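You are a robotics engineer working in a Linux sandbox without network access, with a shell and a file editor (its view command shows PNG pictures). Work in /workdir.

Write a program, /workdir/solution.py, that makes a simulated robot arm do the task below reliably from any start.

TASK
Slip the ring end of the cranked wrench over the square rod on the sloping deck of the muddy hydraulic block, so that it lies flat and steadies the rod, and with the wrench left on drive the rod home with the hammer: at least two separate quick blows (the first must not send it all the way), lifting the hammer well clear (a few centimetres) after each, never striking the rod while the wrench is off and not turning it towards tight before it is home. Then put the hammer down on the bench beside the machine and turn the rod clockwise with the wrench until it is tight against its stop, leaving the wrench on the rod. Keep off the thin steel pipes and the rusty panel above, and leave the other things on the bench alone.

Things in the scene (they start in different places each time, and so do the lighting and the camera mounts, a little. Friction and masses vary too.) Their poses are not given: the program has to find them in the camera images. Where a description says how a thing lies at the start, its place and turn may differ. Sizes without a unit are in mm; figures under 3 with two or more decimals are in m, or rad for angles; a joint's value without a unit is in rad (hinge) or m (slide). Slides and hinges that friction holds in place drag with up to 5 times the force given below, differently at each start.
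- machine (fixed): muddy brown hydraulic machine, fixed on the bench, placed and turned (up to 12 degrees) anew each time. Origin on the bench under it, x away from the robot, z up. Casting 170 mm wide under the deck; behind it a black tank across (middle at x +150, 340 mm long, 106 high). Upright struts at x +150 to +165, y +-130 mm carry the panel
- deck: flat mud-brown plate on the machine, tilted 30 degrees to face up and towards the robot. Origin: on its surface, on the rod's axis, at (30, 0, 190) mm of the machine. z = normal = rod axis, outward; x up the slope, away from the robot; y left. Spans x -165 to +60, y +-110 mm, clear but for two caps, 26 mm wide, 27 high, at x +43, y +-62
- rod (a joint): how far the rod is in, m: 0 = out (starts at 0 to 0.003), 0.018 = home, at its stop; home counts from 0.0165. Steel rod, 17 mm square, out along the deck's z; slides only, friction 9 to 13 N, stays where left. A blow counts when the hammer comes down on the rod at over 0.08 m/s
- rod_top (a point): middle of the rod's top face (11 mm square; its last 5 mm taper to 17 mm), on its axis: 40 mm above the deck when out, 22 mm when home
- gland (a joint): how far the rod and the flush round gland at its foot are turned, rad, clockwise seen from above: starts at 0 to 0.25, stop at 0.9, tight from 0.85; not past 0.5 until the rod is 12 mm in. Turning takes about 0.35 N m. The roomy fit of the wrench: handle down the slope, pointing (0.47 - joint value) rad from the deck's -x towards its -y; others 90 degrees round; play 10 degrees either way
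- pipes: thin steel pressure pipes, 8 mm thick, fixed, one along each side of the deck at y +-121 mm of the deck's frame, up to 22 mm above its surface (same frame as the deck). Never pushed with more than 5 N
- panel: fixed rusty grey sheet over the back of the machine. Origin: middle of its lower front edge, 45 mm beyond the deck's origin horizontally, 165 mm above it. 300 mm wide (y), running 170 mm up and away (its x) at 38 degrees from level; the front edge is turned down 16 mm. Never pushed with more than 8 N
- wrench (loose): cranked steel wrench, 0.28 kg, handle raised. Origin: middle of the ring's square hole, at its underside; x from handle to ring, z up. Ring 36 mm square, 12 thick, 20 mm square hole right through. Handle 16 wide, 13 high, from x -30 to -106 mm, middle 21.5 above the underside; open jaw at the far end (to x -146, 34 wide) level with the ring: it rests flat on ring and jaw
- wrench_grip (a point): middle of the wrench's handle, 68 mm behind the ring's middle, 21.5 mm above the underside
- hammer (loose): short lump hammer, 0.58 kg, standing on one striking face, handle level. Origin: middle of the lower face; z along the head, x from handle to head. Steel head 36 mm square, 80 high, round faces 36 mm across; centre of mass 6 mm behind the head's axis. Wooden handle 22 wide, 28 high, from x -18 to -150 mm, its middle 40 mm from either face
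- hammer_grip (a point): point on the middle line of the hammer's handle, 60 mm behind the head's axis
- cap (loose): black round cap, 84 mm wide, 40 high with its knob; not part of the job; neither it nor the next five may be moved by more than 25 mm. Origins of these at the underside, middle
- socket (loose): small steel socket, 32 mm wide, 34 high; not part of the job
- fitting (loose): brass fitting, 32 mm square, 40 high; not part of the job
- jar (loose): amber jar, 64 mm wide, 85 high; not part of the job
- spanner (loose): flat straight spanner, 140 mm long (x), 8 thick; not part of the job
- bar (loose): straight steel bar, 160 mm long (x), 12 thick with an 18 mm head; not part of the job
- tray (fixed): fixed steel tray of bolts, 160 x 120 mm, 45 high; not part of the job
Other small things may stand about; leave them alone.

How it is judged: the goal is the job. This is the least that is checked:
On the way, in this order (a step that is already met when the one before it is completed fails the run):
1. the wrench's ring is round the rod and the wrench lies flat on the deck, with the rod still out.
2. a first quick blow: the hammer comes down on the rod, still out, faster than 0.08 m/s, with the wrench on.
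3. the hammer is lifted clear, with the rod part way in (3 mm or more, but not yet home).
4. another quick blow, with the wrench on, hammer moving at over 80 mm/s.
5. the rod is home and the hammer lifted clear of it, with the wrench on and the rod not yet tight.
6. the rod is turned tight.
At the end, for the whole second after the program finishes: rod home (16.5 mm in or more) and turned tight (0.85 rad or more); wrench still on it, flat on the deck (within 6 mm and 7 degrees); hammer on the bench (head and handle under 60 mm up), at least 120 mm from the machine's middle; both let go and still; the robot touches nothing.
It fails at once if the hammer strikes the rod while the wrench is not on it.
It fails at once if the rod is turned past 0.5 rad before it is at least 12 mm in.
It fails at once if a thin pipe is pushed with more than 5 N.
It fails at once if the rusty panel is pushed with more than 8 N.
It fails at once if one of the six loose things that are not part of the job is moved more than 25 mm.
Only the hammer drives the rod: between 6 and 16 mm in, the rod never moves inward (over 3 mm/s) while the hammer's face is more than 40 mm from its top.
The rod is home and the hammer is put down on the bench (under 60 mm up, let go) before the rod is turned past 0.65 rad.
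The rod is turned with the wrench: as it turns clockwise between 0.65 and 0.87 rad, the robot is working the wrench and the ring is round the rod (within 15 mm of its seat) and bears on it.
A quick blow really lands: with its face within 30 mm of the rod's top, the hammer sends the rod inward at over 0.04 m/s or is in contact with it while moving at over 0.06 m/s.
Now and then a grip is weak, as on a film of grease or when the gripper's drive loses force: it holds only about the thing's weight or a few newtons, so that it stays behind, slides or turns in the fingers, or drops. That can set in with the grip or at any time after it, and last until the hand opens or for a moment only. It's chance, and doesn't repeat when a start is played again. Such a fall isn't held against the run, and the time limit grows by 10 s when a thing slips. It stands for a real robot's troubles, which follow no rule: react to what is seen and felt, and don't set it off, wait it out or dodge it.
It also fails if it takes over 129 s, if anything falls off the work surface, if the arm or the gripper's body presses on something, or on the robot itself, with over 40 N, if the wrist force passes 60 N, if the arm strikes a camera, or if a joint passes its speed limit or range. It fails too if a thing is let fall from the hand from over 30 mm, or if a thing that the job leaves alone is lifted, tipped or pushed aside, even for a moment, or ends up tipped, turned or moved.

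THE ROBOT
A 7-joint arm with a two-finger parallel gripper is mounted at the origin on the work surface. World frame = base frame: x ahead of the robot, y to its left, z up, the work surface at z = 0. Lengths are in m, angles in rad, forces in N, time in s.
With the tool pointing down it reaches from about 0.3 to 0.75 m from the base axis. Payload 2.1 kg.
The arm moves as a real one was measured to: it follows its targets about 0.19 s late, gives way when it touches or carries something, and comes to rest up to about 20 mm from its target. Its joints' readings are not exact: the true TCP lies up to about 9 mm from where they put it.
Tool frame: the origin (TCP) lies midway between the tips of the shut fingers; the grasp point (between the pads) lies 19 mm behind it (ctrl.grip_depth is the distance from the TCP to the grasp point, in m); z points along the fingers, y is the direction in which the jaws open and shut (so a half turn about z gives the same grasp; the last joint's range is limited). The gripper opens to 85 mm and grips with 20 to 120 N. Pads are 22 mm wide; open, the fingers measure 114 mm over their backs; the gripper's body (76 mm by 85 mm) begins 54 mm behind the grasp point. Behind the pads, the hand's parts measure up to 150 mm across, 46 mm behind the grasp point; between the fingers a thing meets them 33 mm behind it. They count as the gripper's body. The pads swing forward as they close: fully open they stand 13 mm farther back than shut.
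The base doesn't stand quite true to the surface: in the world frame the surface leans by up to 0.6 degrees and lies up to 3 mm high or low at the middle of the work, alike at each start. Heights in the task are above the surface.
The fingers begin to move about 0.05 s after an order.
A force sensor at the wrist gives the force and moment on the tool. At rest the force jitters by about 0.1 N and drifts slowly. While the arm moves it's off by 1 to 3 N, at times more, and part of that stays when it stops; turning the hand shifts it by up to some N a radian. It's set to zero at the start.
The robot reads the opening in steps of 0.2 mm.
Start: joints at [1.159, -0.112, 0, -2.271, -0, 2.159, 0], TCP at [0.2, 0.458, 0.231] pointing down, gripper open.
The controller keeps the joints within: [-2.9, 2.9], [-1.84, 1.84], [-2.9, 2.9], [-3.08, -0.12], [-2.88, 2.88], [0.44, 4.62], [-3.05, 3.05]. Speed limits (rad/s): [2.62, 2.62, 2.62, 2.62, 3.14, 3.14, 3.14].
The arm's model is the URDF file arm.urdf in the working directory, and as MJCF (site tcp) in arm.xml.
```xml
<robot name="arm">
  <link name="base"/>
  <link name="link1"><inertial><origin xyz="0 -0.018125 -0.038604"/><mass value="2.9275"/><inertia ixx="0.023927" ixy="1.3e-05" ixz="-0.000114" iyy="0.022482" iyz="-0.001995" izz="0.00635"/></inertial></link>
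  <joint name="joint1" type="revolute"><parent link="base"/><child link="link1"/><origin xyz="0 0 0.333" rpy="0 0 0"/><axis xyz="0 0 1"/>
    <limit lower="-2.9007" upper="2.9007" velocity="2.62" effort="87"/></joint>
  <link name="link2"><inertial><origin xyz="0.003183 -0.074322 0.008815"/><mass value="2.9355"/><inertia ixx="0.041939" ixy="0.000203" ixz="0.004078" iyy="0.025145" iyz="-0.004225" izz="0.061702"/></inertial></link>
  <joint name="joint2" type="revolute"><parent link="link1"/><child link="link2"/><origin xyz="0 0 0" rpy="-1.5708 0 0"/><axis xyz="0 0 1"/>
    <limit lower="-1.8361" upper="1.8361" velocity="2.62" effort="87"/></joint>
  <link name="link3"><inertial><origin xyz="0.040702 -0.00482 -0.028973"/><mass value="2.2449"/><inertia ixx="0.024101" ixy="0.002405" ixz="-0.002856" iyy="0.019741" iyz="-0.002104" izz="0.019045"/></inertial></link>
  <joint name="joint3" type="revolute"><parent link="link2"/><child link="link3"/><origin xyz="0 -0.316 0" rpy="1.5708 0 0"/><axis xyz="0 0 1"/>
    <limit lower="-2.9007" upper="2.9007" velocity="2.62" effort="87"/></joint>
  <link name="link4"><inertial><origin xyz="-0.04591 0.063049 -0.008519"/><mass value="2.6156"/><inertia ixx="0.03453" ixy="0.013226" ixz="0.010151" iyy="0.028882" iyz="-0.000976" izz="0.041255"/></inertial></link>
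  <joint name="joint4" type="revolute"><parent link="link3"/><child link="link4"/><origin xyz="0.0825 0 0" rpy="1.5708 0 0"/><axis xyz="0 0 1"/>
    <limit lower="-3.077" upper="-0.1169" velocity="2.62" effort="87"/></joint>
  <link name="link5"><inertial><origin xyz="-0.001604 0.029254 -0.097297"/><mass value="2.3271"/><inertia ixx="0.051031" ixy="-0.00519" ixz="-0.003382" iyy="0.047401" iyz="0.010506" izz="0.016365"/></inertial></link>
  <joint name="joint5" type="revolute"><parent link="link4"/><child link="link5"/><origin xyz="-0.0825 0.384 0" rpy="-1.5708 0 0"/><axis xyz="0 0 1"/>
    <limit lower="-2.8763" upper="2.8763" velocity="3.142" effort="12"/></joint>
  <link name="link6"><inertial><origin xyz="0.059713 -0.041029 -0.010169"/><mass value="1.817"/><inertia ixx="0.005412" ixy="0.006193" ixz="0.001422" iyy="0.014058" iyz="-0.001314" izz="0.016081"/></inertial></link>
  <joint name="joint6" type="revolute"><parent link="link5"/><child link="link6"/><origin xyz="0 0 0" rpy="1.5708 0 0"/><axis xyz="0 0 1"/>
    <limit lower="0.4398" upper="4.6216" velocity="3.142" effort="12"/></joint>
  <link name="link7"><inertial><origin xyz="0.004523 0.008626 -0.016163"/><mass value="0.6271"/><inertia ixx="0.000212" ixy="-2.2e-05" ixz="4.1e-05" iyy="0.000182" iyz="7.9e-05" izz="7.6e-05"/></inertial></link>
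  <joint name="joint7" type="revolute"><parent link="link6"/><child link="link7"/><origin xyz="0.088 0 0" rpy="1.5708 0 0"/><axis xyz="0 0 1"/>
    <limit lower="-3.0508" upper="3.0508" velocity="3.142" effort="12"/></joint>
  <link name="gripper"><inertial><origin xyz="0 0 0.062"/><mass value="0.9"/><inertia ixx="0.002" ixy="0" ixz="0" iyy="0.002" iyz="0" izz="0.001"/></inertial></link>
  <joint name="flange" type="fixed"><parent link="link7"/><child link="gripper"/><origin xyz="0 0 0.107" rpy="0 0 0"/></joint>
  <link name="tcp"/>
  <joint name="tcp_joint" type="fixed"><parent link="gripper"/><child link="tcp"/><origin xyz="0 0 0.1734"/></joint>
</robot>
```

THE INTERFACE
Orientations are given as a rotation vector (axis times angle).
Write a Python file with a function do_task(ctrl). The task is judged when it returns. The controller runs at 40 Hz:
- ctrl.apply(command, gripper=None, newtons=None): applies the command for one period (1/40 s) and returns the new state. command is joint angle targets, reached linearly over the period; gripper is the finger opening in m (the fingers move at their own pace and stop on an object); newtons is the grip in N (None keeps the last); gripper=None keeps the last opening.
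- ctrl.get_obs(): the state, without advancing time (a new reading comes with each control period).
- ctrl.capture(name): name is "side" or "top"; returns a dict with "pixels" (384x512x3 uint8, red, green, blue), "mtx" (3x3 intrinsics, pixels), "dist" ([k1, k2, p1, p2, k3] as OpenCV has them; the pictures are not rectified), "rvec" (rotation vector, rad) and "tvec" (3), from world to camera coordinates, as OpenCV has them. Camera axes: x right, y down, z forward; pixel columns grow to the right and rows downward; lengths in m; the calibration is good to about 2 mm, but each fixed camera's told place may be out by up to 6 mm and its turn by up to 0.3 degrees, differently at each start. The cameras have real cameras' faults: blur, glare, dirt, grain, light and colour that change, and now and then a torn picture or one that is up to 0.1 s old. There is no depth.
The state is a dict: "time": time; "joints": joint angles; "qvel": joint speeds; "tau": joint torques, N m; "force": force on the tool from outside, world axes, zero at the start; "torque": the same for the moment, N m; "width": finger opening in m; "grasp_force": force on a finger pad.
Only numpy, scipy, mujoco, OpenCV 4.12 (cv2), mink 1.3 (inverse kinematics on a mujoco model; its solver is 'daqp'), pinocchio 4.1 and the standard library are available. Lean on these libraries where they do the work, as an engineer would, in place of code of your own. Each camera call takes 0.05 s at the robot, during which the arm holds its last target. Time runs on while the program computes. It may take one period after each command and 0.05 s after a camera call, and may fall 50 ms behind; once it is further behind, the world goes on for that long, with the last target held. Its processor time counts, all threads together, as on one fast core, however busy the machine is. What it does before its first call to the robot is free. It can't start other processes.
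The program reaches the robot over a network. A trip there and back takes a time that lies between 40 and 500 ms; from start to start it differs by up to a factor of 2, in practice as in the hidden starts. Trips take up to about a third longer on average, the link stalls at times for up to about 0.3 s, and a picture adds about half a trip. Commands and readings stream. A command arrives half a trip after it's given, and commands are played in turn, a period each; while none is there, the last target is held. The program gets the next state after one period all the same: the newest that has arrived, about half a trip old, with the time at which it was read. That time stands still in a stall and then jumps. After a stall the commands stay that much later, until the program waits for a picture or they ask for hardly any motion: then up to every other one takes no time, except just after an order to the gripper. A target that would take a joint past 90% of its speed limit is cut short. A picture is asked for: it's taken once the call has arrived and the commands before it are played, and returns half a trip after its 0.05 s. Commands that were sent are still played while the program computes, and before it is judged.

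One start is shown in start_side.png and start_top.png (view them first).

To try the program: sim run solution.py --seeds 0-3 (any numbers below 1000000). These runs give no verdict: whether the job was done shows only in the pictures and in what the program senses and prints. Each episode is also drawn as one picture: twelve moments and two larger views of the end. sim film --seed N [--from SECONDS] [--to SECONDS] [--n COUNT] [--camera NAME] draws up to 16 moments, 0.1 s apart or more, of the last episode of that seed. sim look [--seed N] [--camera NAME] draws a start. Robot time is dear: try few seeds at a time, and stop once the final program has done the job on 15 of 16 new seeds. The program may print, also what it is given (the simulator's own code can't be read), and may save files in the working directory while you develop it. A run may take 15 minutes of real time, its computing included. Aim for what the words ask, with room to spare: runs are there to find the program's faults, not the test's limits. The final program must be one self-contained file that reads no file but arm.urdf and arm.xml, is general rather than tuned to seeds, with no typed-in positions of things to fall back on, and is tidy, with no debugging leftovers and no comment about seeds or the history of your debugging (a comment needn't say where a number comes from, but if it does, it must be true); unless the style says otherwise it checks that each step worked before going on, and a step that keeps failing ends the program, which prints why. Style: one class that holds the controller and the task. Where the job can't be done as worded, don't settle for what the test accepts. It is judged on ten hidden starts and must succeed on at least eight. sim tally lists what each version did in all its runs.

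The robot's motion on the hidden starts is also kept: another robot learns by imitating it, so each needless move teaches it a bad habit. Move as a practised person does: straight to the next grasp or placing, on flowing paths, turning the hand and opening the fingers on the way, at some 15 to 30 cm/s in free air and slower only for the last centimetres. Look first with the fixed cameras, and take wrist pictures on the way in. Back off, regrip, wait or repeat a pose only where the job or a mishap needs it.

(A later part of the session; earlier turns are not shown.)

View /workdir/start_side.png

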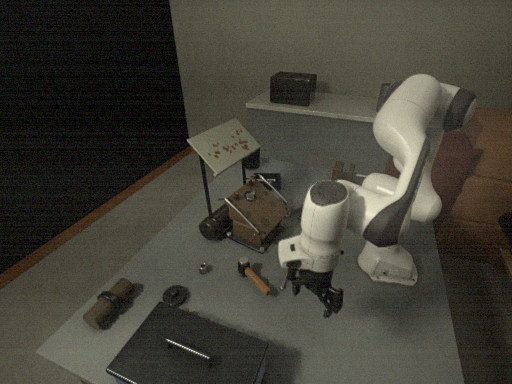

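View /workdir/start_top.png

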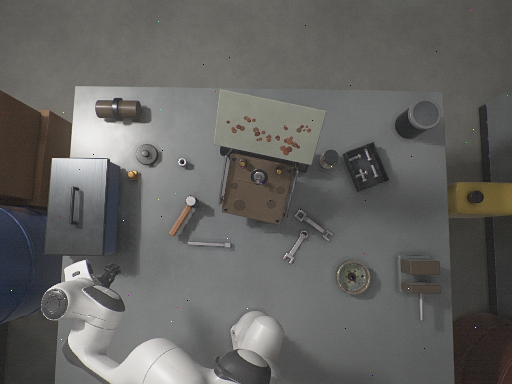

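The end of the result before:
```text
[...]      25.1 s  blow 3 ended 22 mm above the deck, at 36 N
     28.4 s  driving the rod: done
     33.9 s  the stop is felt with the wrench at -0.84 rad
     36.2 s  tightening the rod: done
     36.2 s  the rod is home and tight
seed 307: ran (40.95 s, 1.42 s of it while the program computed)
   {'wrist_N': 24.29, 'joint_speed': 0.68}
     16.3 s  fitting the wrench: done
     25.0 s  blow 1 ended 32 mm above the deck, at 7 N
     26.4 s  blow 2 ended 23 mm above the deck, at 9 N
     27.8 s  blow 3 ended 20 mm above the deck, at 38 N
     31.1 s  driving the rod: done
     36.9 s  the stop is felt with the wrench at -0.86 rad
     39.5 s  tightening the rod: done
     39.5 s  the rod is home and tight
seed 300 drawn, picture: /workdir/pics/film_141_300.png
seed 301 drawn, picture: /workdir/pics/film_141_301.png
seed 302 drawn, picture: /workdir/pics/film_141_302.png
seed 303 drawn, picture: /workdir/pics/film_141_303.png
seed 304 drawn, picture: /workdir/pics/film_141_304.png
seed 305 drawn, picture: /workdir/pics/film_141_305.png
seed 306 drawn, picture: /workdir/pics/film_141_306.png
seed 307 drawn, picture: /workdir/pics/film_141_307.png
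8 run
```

```bash
cd /workdir && sim run solution.py --seeds 308-315 | grep -v -e printed: -e surveying | sed 's/peaks (forces.*limit)://'
```

View /workdir/pics/film_141_303.png

```text
seed 308: ran (37.52 s, 1.26 s of it while the program computed)
   {'wrist_N': 14.47, 'joint_speed': 0.57}
     13.1 s  fitting the wrench: done
     21.0 s  blow 1 ended 34 mm above the deck, at 8 N
     22.3 s  blow 2 ended 27 mm above the deck, at 10 N
     23.7 s  blow 3 ended 21 mm above the deck, at 21 N
     27.4 s  driving the rod: done
     33.7 s  the stop is felt with the wrench at -0.79 rad
     36.1 s  tightening the rod: done
     36.1 s  the rod is home and tight
seed 309: ran (43.8 s, 1.27 s of it while the program computed)
   {'wrist_N': 16.74, 'joint_speed': 0.78}
     14.1 s  fitting the wrench: done
     18.0 s  driving the rod: the grip on the hammer is weak
     26.1 s  blow 1 ended 32 mm above the deck, at 10 N
     27.5 s  blow 2 ended 23 mm above the deck, at 10 N
     29.0 s  blow 3 ended 19 mm above the deck, at 29 N
     33.0 s  driving the rod: done
     39.6 s  the stop is felt with the wrench at -0.77 rad
     42.3 s  tightening the rod: done
     42.3 s  the rod is home and tight
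seed 310: ran (40.73 s, 1.1 s of it while the program computed)
   {'wrist_N': 32.69, 'joint_speed': 0.53}
     15.0 s  fitting the wrench: done
     24.0 s  blow 1 ended 32 mm above the deck, at 8 N
     25.4 s  blow 2 ended 24 mm above the deck, at 9 N
     26.9 s  blow 3 ended 21 mm above the deck, at 48 N
     30.4 s  driving the rod: done
     36.6 s  the stop is felt with the wrench at -0.85 rad
     39.2 s  tightening the rod: done
     39.2 s  the rod is home and tight
seed 311: ran (35.91 s, 1.09 s of it while the program computed)
   {'wrist_N': 16.14, 'joint_speed': 0.5}
     13.0 s  fitting the wrench: done
     20.7 s  blow 1 ended 34 mm above the deck, at 7 N
     22.0 s  blow 2 ended 28 mm above the deck, at 9 N
     23.4 s  blow 3 ended 22 mm above the deck, at 25 N
     26.4 s  driving the rod: done
     32.0 s  the stop is felt with the wrench at -0.80 rad
     34.5 s  tightening the rod: done
     34.5 s  the rod is home and tight
seed 312: ran (59.7 s, 2.27 s of it while the program computed)
   {'wrist_N': 28.52, 'joint_speed': 0.65}
     12.2 s  fitting the wrench: the grip on the wrench is weak
     20.4 s  finding the wrench: done
     33.7 s  fitting the wrench: done
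     42.9 s  blow 1 ended 31 mm above the deck, at 7 N
     44.4 s  blow 2 ended 24 mm above the deck, at 32 N
     46.0 s  blow 3 ended 23 mm above the deck, at 45 N
     50.0 s  driving the rod: done
     55.9 s  the stop is felt with the wrench at -0.78 rad
     58.2 s  tightening the rod: done
     58.2 s  the rod is home and tight
seed 313: ran (39.9 s, 1.21 s of it while the program computed)
   {'wrist_N': 32.43, 'joint_speed': 0.42}
     15.1 s  fitting the wrench: done
     24.2 s  blow 1 ended 31 mm above the deck, at 9 N
     25.5 s  blow 2 ended 22 mm above the deck, at 9 N
     26.9 s  blow 3 ended 18 mm above the deck, at 43 N
     30.1 s  driving the rod: done
     36.0 s  the stop is felt with the wrench at -0.83 rad
     38.5 s  tightening the rod: done
     38.5 s  the rod is home and tight
seed 314: ran (37.73 s, 1.38 s of it while the program computed)
   {'wrist_N': 21.95, 'joint_speed': 0.58}
     13.6 s  fitting the wrench: done
     21.5 s  blow 1 ended 33 mm above the deck, at 11 N
     22.9 s  blow 2 ended 24 mm above the deck, at 9 N
     24.4 s  blow 3 ended 19 mm above the deck, at 30 N
     27.6 s  driving the rod: done
     33.6 s  the stop is felt with the wrench at -0.84 rad
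     36.3 s  tightening the rod: done
     36.3 s  the rod is home and tight
seed 315: ran (46.42 s, 1.27 s of it while the program computed)
   {'wrist_N': 17.79, 'joint_speed': 0.66}
     15.8 s  fitting the wrench: done
     26.2 s  blow 1 ended 37 mm above the deck, at 11 N
     27.5 s  blow 2 ended 31 mm above the deck, at 7 N
     28.9 s  blow 3 ended 27 mm above the deck, at 27 N
     32.7 s  driving the rod: done
     37.9 s  the grip on the wrench weakened: gripping again
     42.0 s  the stop is felt with the wrench at -0.86 rad
     44.9 s  tightening the rod: done
     44.9 s  the rod is home and tight
seed 308 drawn, picture: /workdir/pics/film_149_308.png
seed 309 drawn, picture: /workdir/pics/film_149_309.png
seed 310 drawn, picture: /workdir/pics/film_149_310.png
seed 311 drawn, picture: /workdir/pics/film_149_311.png
seed 312 drawn, picture: /workdir/pics/film_149_312.png
seed 313 drawn, picture: /workdir/pics/film_149_313.png
seed 314 drawn, picture: /workdir/pics/film_149_314.png
seed 315 drawn, picture: /workdir/pics/film_149_315.png
8 run
```

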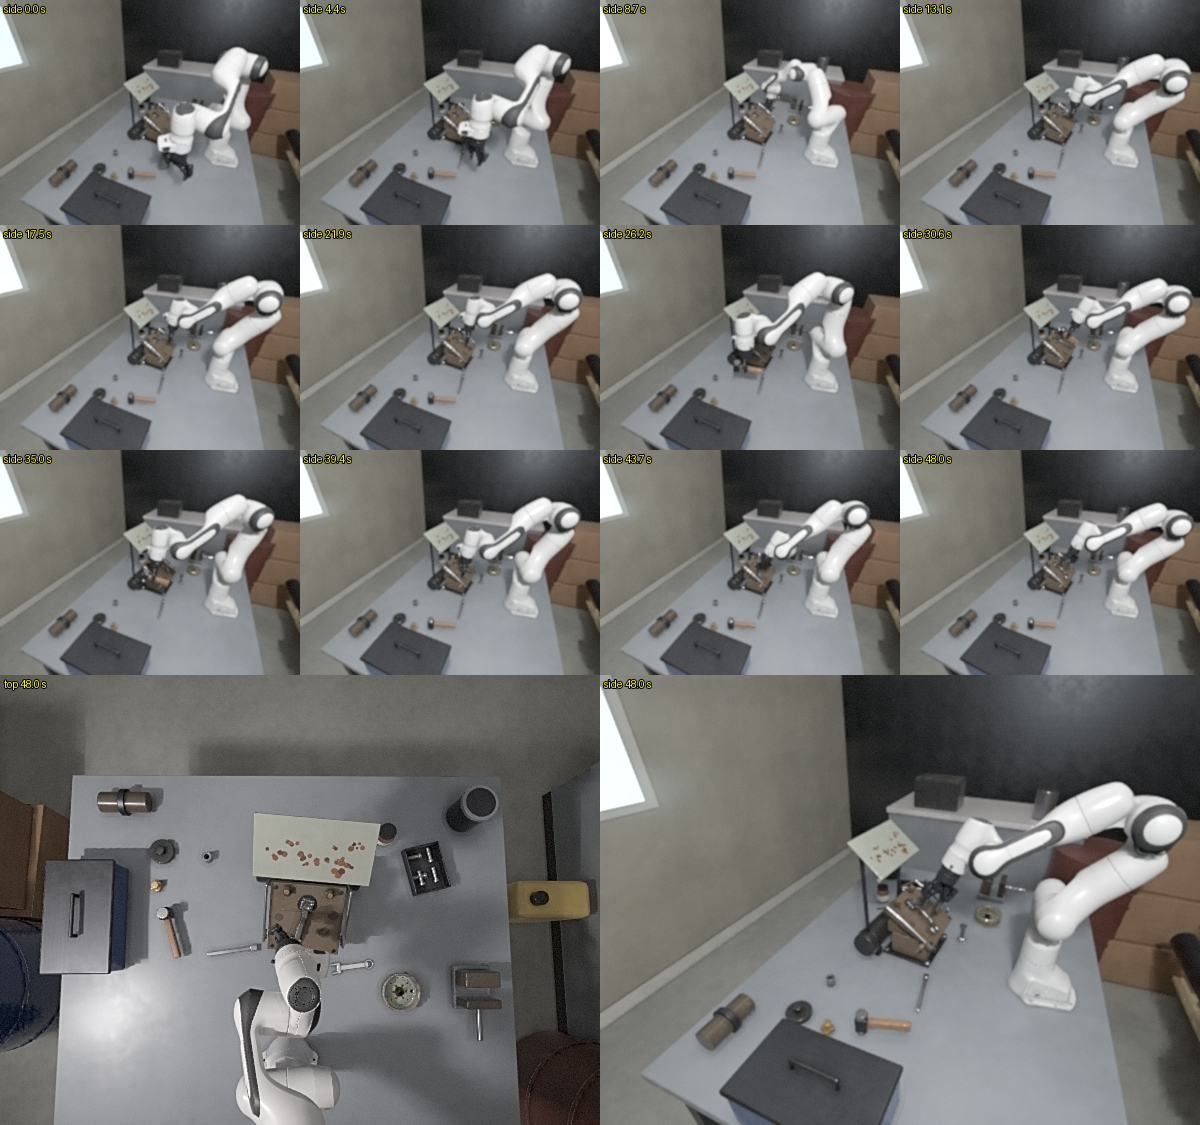

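```bash
cd /workdir && sim film --seed 303 --from 42.5 --to 48 --n 12 --camera side; sim film --seed 312 --from 9 --to 20 --n 16 --camera side; python - <<'P'
import cv2,glob,numpy as np
T=[]
for s in range(300,316):
    im=cv2.imread(sorted(glob.glob(f'pics/film_*_{s}.png'))[-1]);t=cv2.resize(im[790:1030,110:490],None,fx=1.3,fy=1.3,interpolation=cv2.INTER_CUBIC);cv2.putText(t,str(s),(5,20),0,.7,(0,255,255),2);T.append(t)
cv2.imwrite('a.png',np.vstack([np.hstack(T[i:i+4]) for i in range(0,16,4)]))
im=cv2.imread(glob.glob('pics/part_*_303.png')[0]);h,w=225,300
T=[cv2.resize(im[r*h+75:r*h+155,c*w+115:c*w+205],None,fx=4,fy=4,interpolation=cv2.INTER_CUBIC) for r in range(3) for c in range(4)]
cv2.imwrite('b.png',np.vstack([np.hstack(T[i:i+4]) for i in range(0,12,4)]))
P
cp pics/part_*_312.png c.png; sim tally | tail -8
```

View /workdir/a.png

View /workdir/b.png

View /workdir/c.png

```text
picture: /workdir/pics/part_2_303.png
picture: /workdir/pics/part_3_312.png
version 9, dev.py: 16 runs, on seeds 3,5,8-9,12,17-18,20-28; peak wrist force 68 N, highest fall 192 mm, largest shift of a thing to be left alone 378 mm
version 10, dev.py: 16 runs, on seeds 100-115; peak wrist force 34 N, highest fall 0 mm, largest shift of a thing to be left alone 21 mm
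version 11, dev.py: 6 runs, on seeds 10,16,19,29,35,101; peak wrist force 33 N, highest fall 3 mm, largest shift of a thing to be left alone 0 mm
version 12, dev.py: 4 runs, on seeds 16,35,101,114; peak wrist force 25 N, highest fall 3 mm, largest shift of a thing to be left alone 0 mm
version 13, solution.py: 8 runs, on seeds 200-207; peak wrist force 37 N, highest fall 0 mm, largest shift of a thing to be left alone 0 mm
version 14, dev.py: 1 runs, on seeds 207; peak wrist force 28 N, highest fall 0 mm, largest shift of a thing to be left alone 0 mm
version 15, dev.py: 2 runs, on seeds 114,207; peak wrist force 22 N, highest fall 1 mm, largest shift of a thing to be left alone 0 mm
version 16, solution.py as it stands: 16 runs, on seeds 300-315; peak wrist force 35 N, highest fall 0 mm, largest shift of a thing to be left alone 0 mm
```

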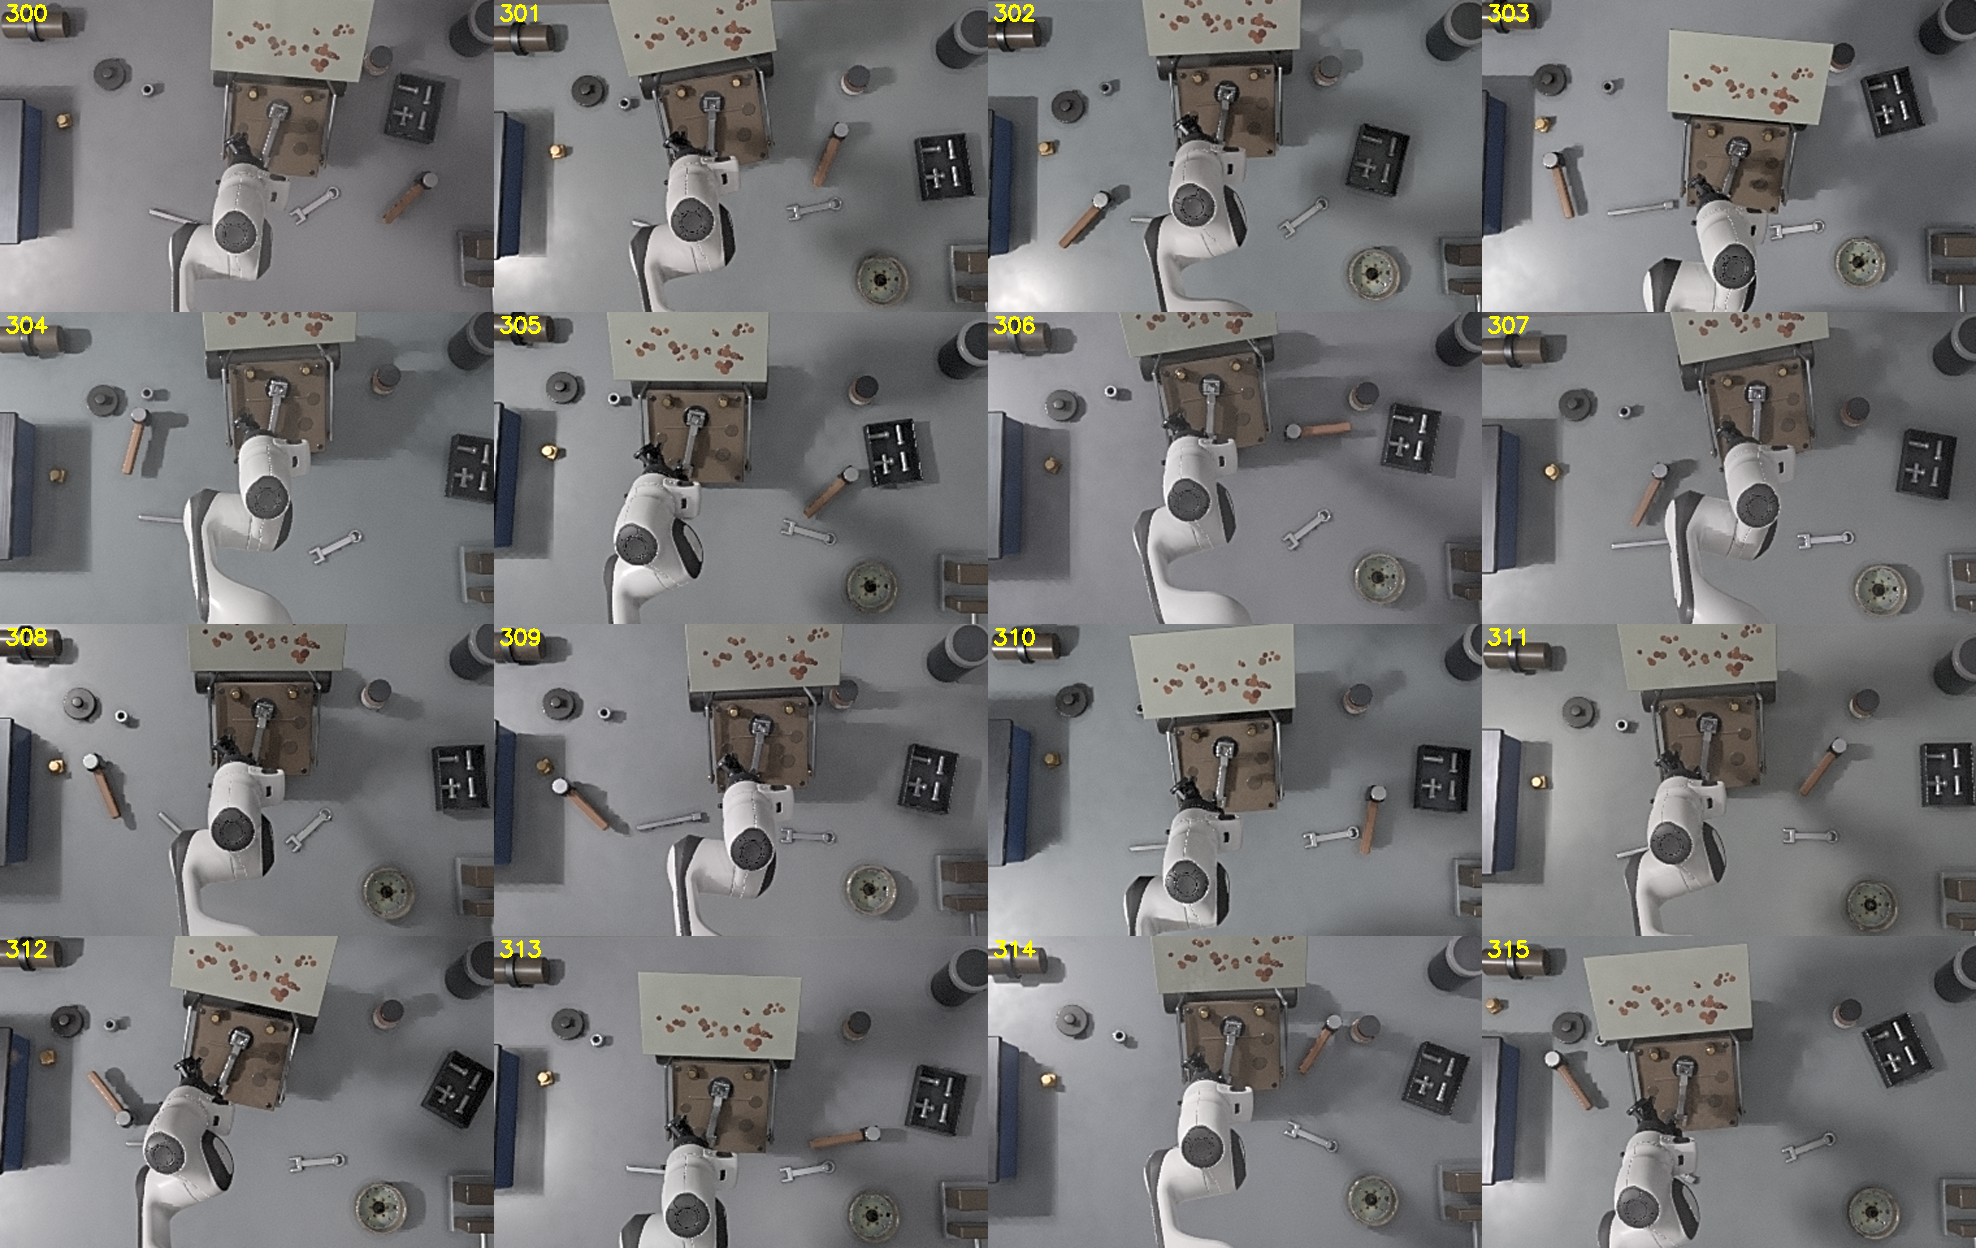

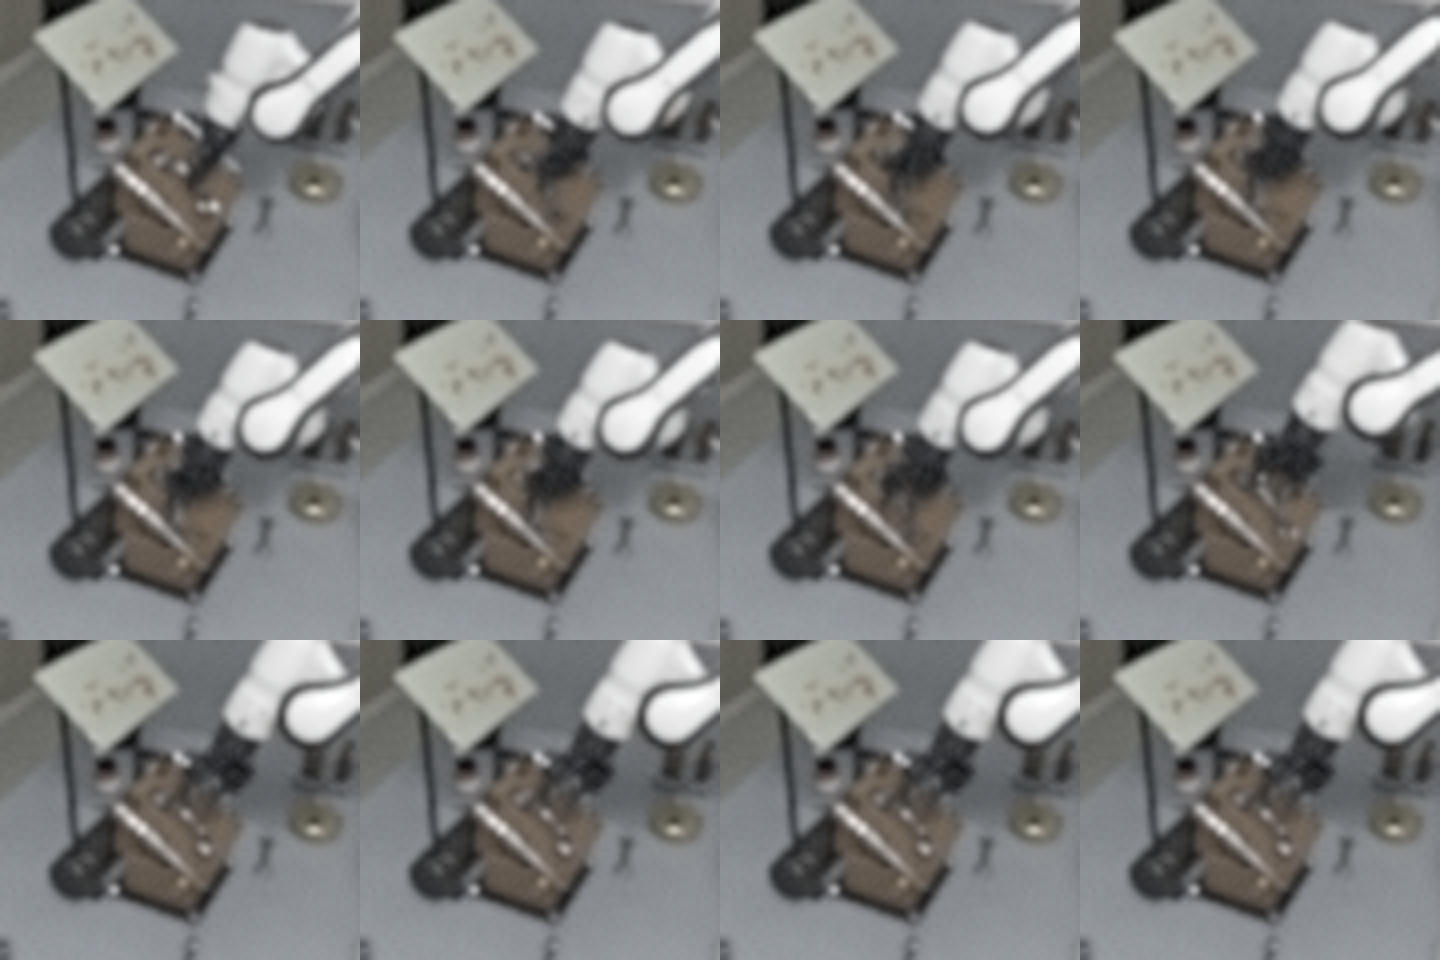

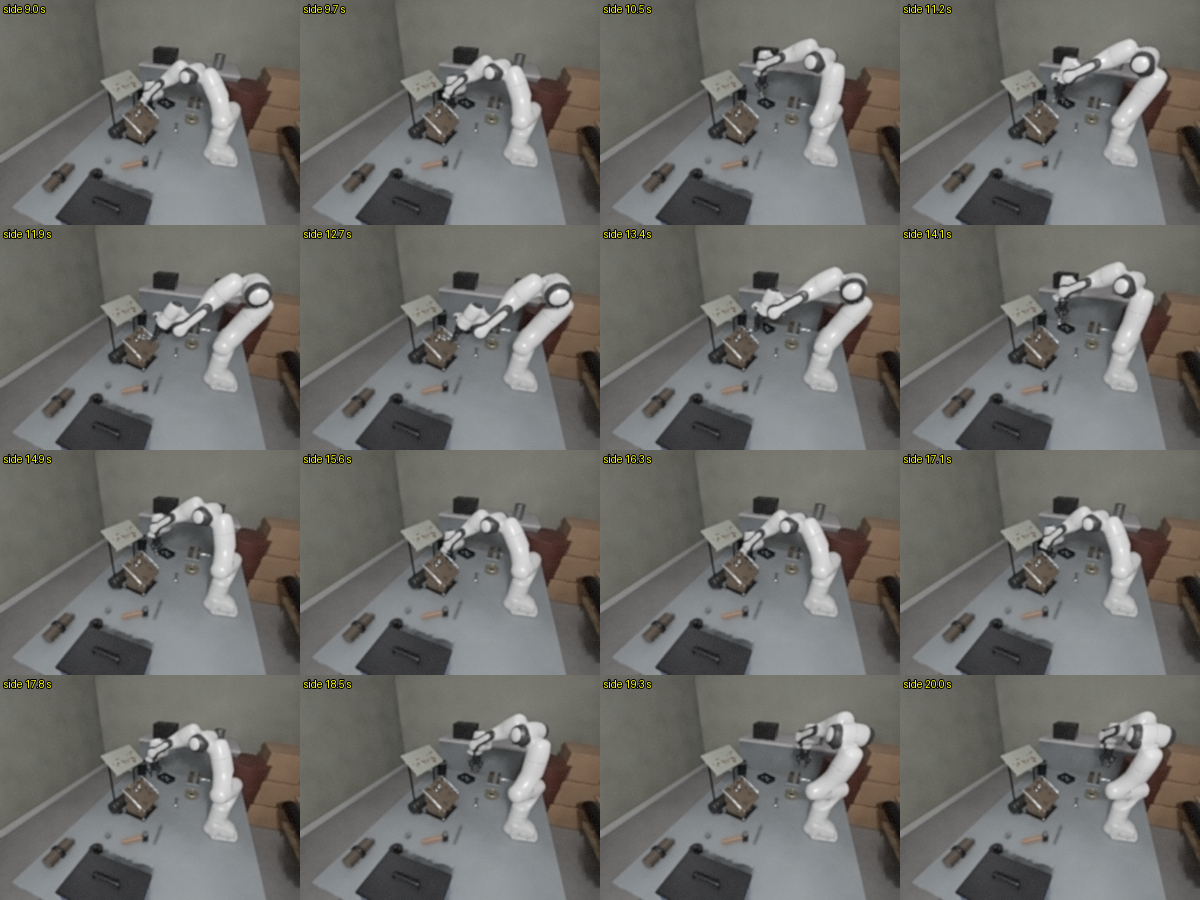

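```bash
cd /workdir && python - <<'P'
import ast,re
s=open('solution.py').read();t=ast.parse(s)
names={n.name for n in ast.walk(t) if isinstance(n,(ast.FunctionDef,ast.ClassDef))}|{n.id for n in ast.walk(t) if isinstance(n,ast.Name)}|{n.attr for n in ast.walk(t) if isinstance(n,ast.Attribute) and getattr(n.value,'id','')=='self'}
print('used once:',[n for n in names if len(re.findall(r'\b'+n+r'\b',s))<2])
print('classes:',[n.name for n in t.body if isinstance(n,ast.ClassDef)])
P
grep -n -i -E 'DBG|NOTE\(|INJECT|seed|open\(|pickle' solution.py; sim tally
```

```text
used once: ['tuple', 'bool', 'set', 'do_task', 'dict', 'print', '__init__']
classes: ['RodJob']
versions 1-4: 48 runs
version 5, dev.py: 8 runs, on seeds 0-7; peak wrist force 57 N, highest fall 2 mm, largest shift of a thing to be left alone 0 mm
version 6, dev.py: 8 runs, on seeds 0-7; peak wrist force 40 N, highest fall 46 mm, largest shift of a thing to be left alone 0 mm
version 7, dev.py: 8 runs, on seeds 1-2,7,10,16,29,35,38; peak wrist force 30 N, highest fall 0 mm, largest shift of a thing to be left alone 0 mm
version 8, dev.py: 8 runs, on seeds 0,2,6,16,19,29,35-36; peak wrist force 40 N, highest fall 2 mm, largest shift of a thing to be left alone 0 mm
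version 9, dev.py: 16 runs, on seeds 3,5,8-9,12,17-18,20-28; peak wrist force 68 N, highest fall 192 mm, largest shift of a thing to be left alone 378 mm
version 10, dev.py: 16 runs, on seeds 100-115; peak wrist force 34 N, highest fall 0 mm, largest shift of a thing to be left alone 21 mm
version 11, dev.py: 6 runs, on seeds 10,16,19,29,35,101; peak wrist force 33 N, highest fall 3 mm, largest shift of a thing to be left alone 0 mm
version 12, dev.py: 4 runs, on seeds 16,35,101,114; peak wrist force 25 N, highest fall 3 mm, largest shift of a thing to be left alone 0 mm
version 13, solution.py: 8 runs, on seeds 200-207; peak wrist force 37 N, highest fall 0 mm, largest shift of a thing to be left alone 0 mm
version 14, dev.py: 1 runs, on seeds 207; peak wrist force 28 N, highest fall 0 mm, largest shift of a thing to be left alone 0 mm
version 15, dev.py: 2 runs, on seeds 114,207; peak wrist force 22 N, highest fall 1 mm, largest shift of a thing to be left alone 0 mm
version 16, solution.py as it stands: 16 runs, on seeds 300-315; peak wrist force 35 N, highest fall 0 mm, largest shift of a thing to be left alone 0 mm
```

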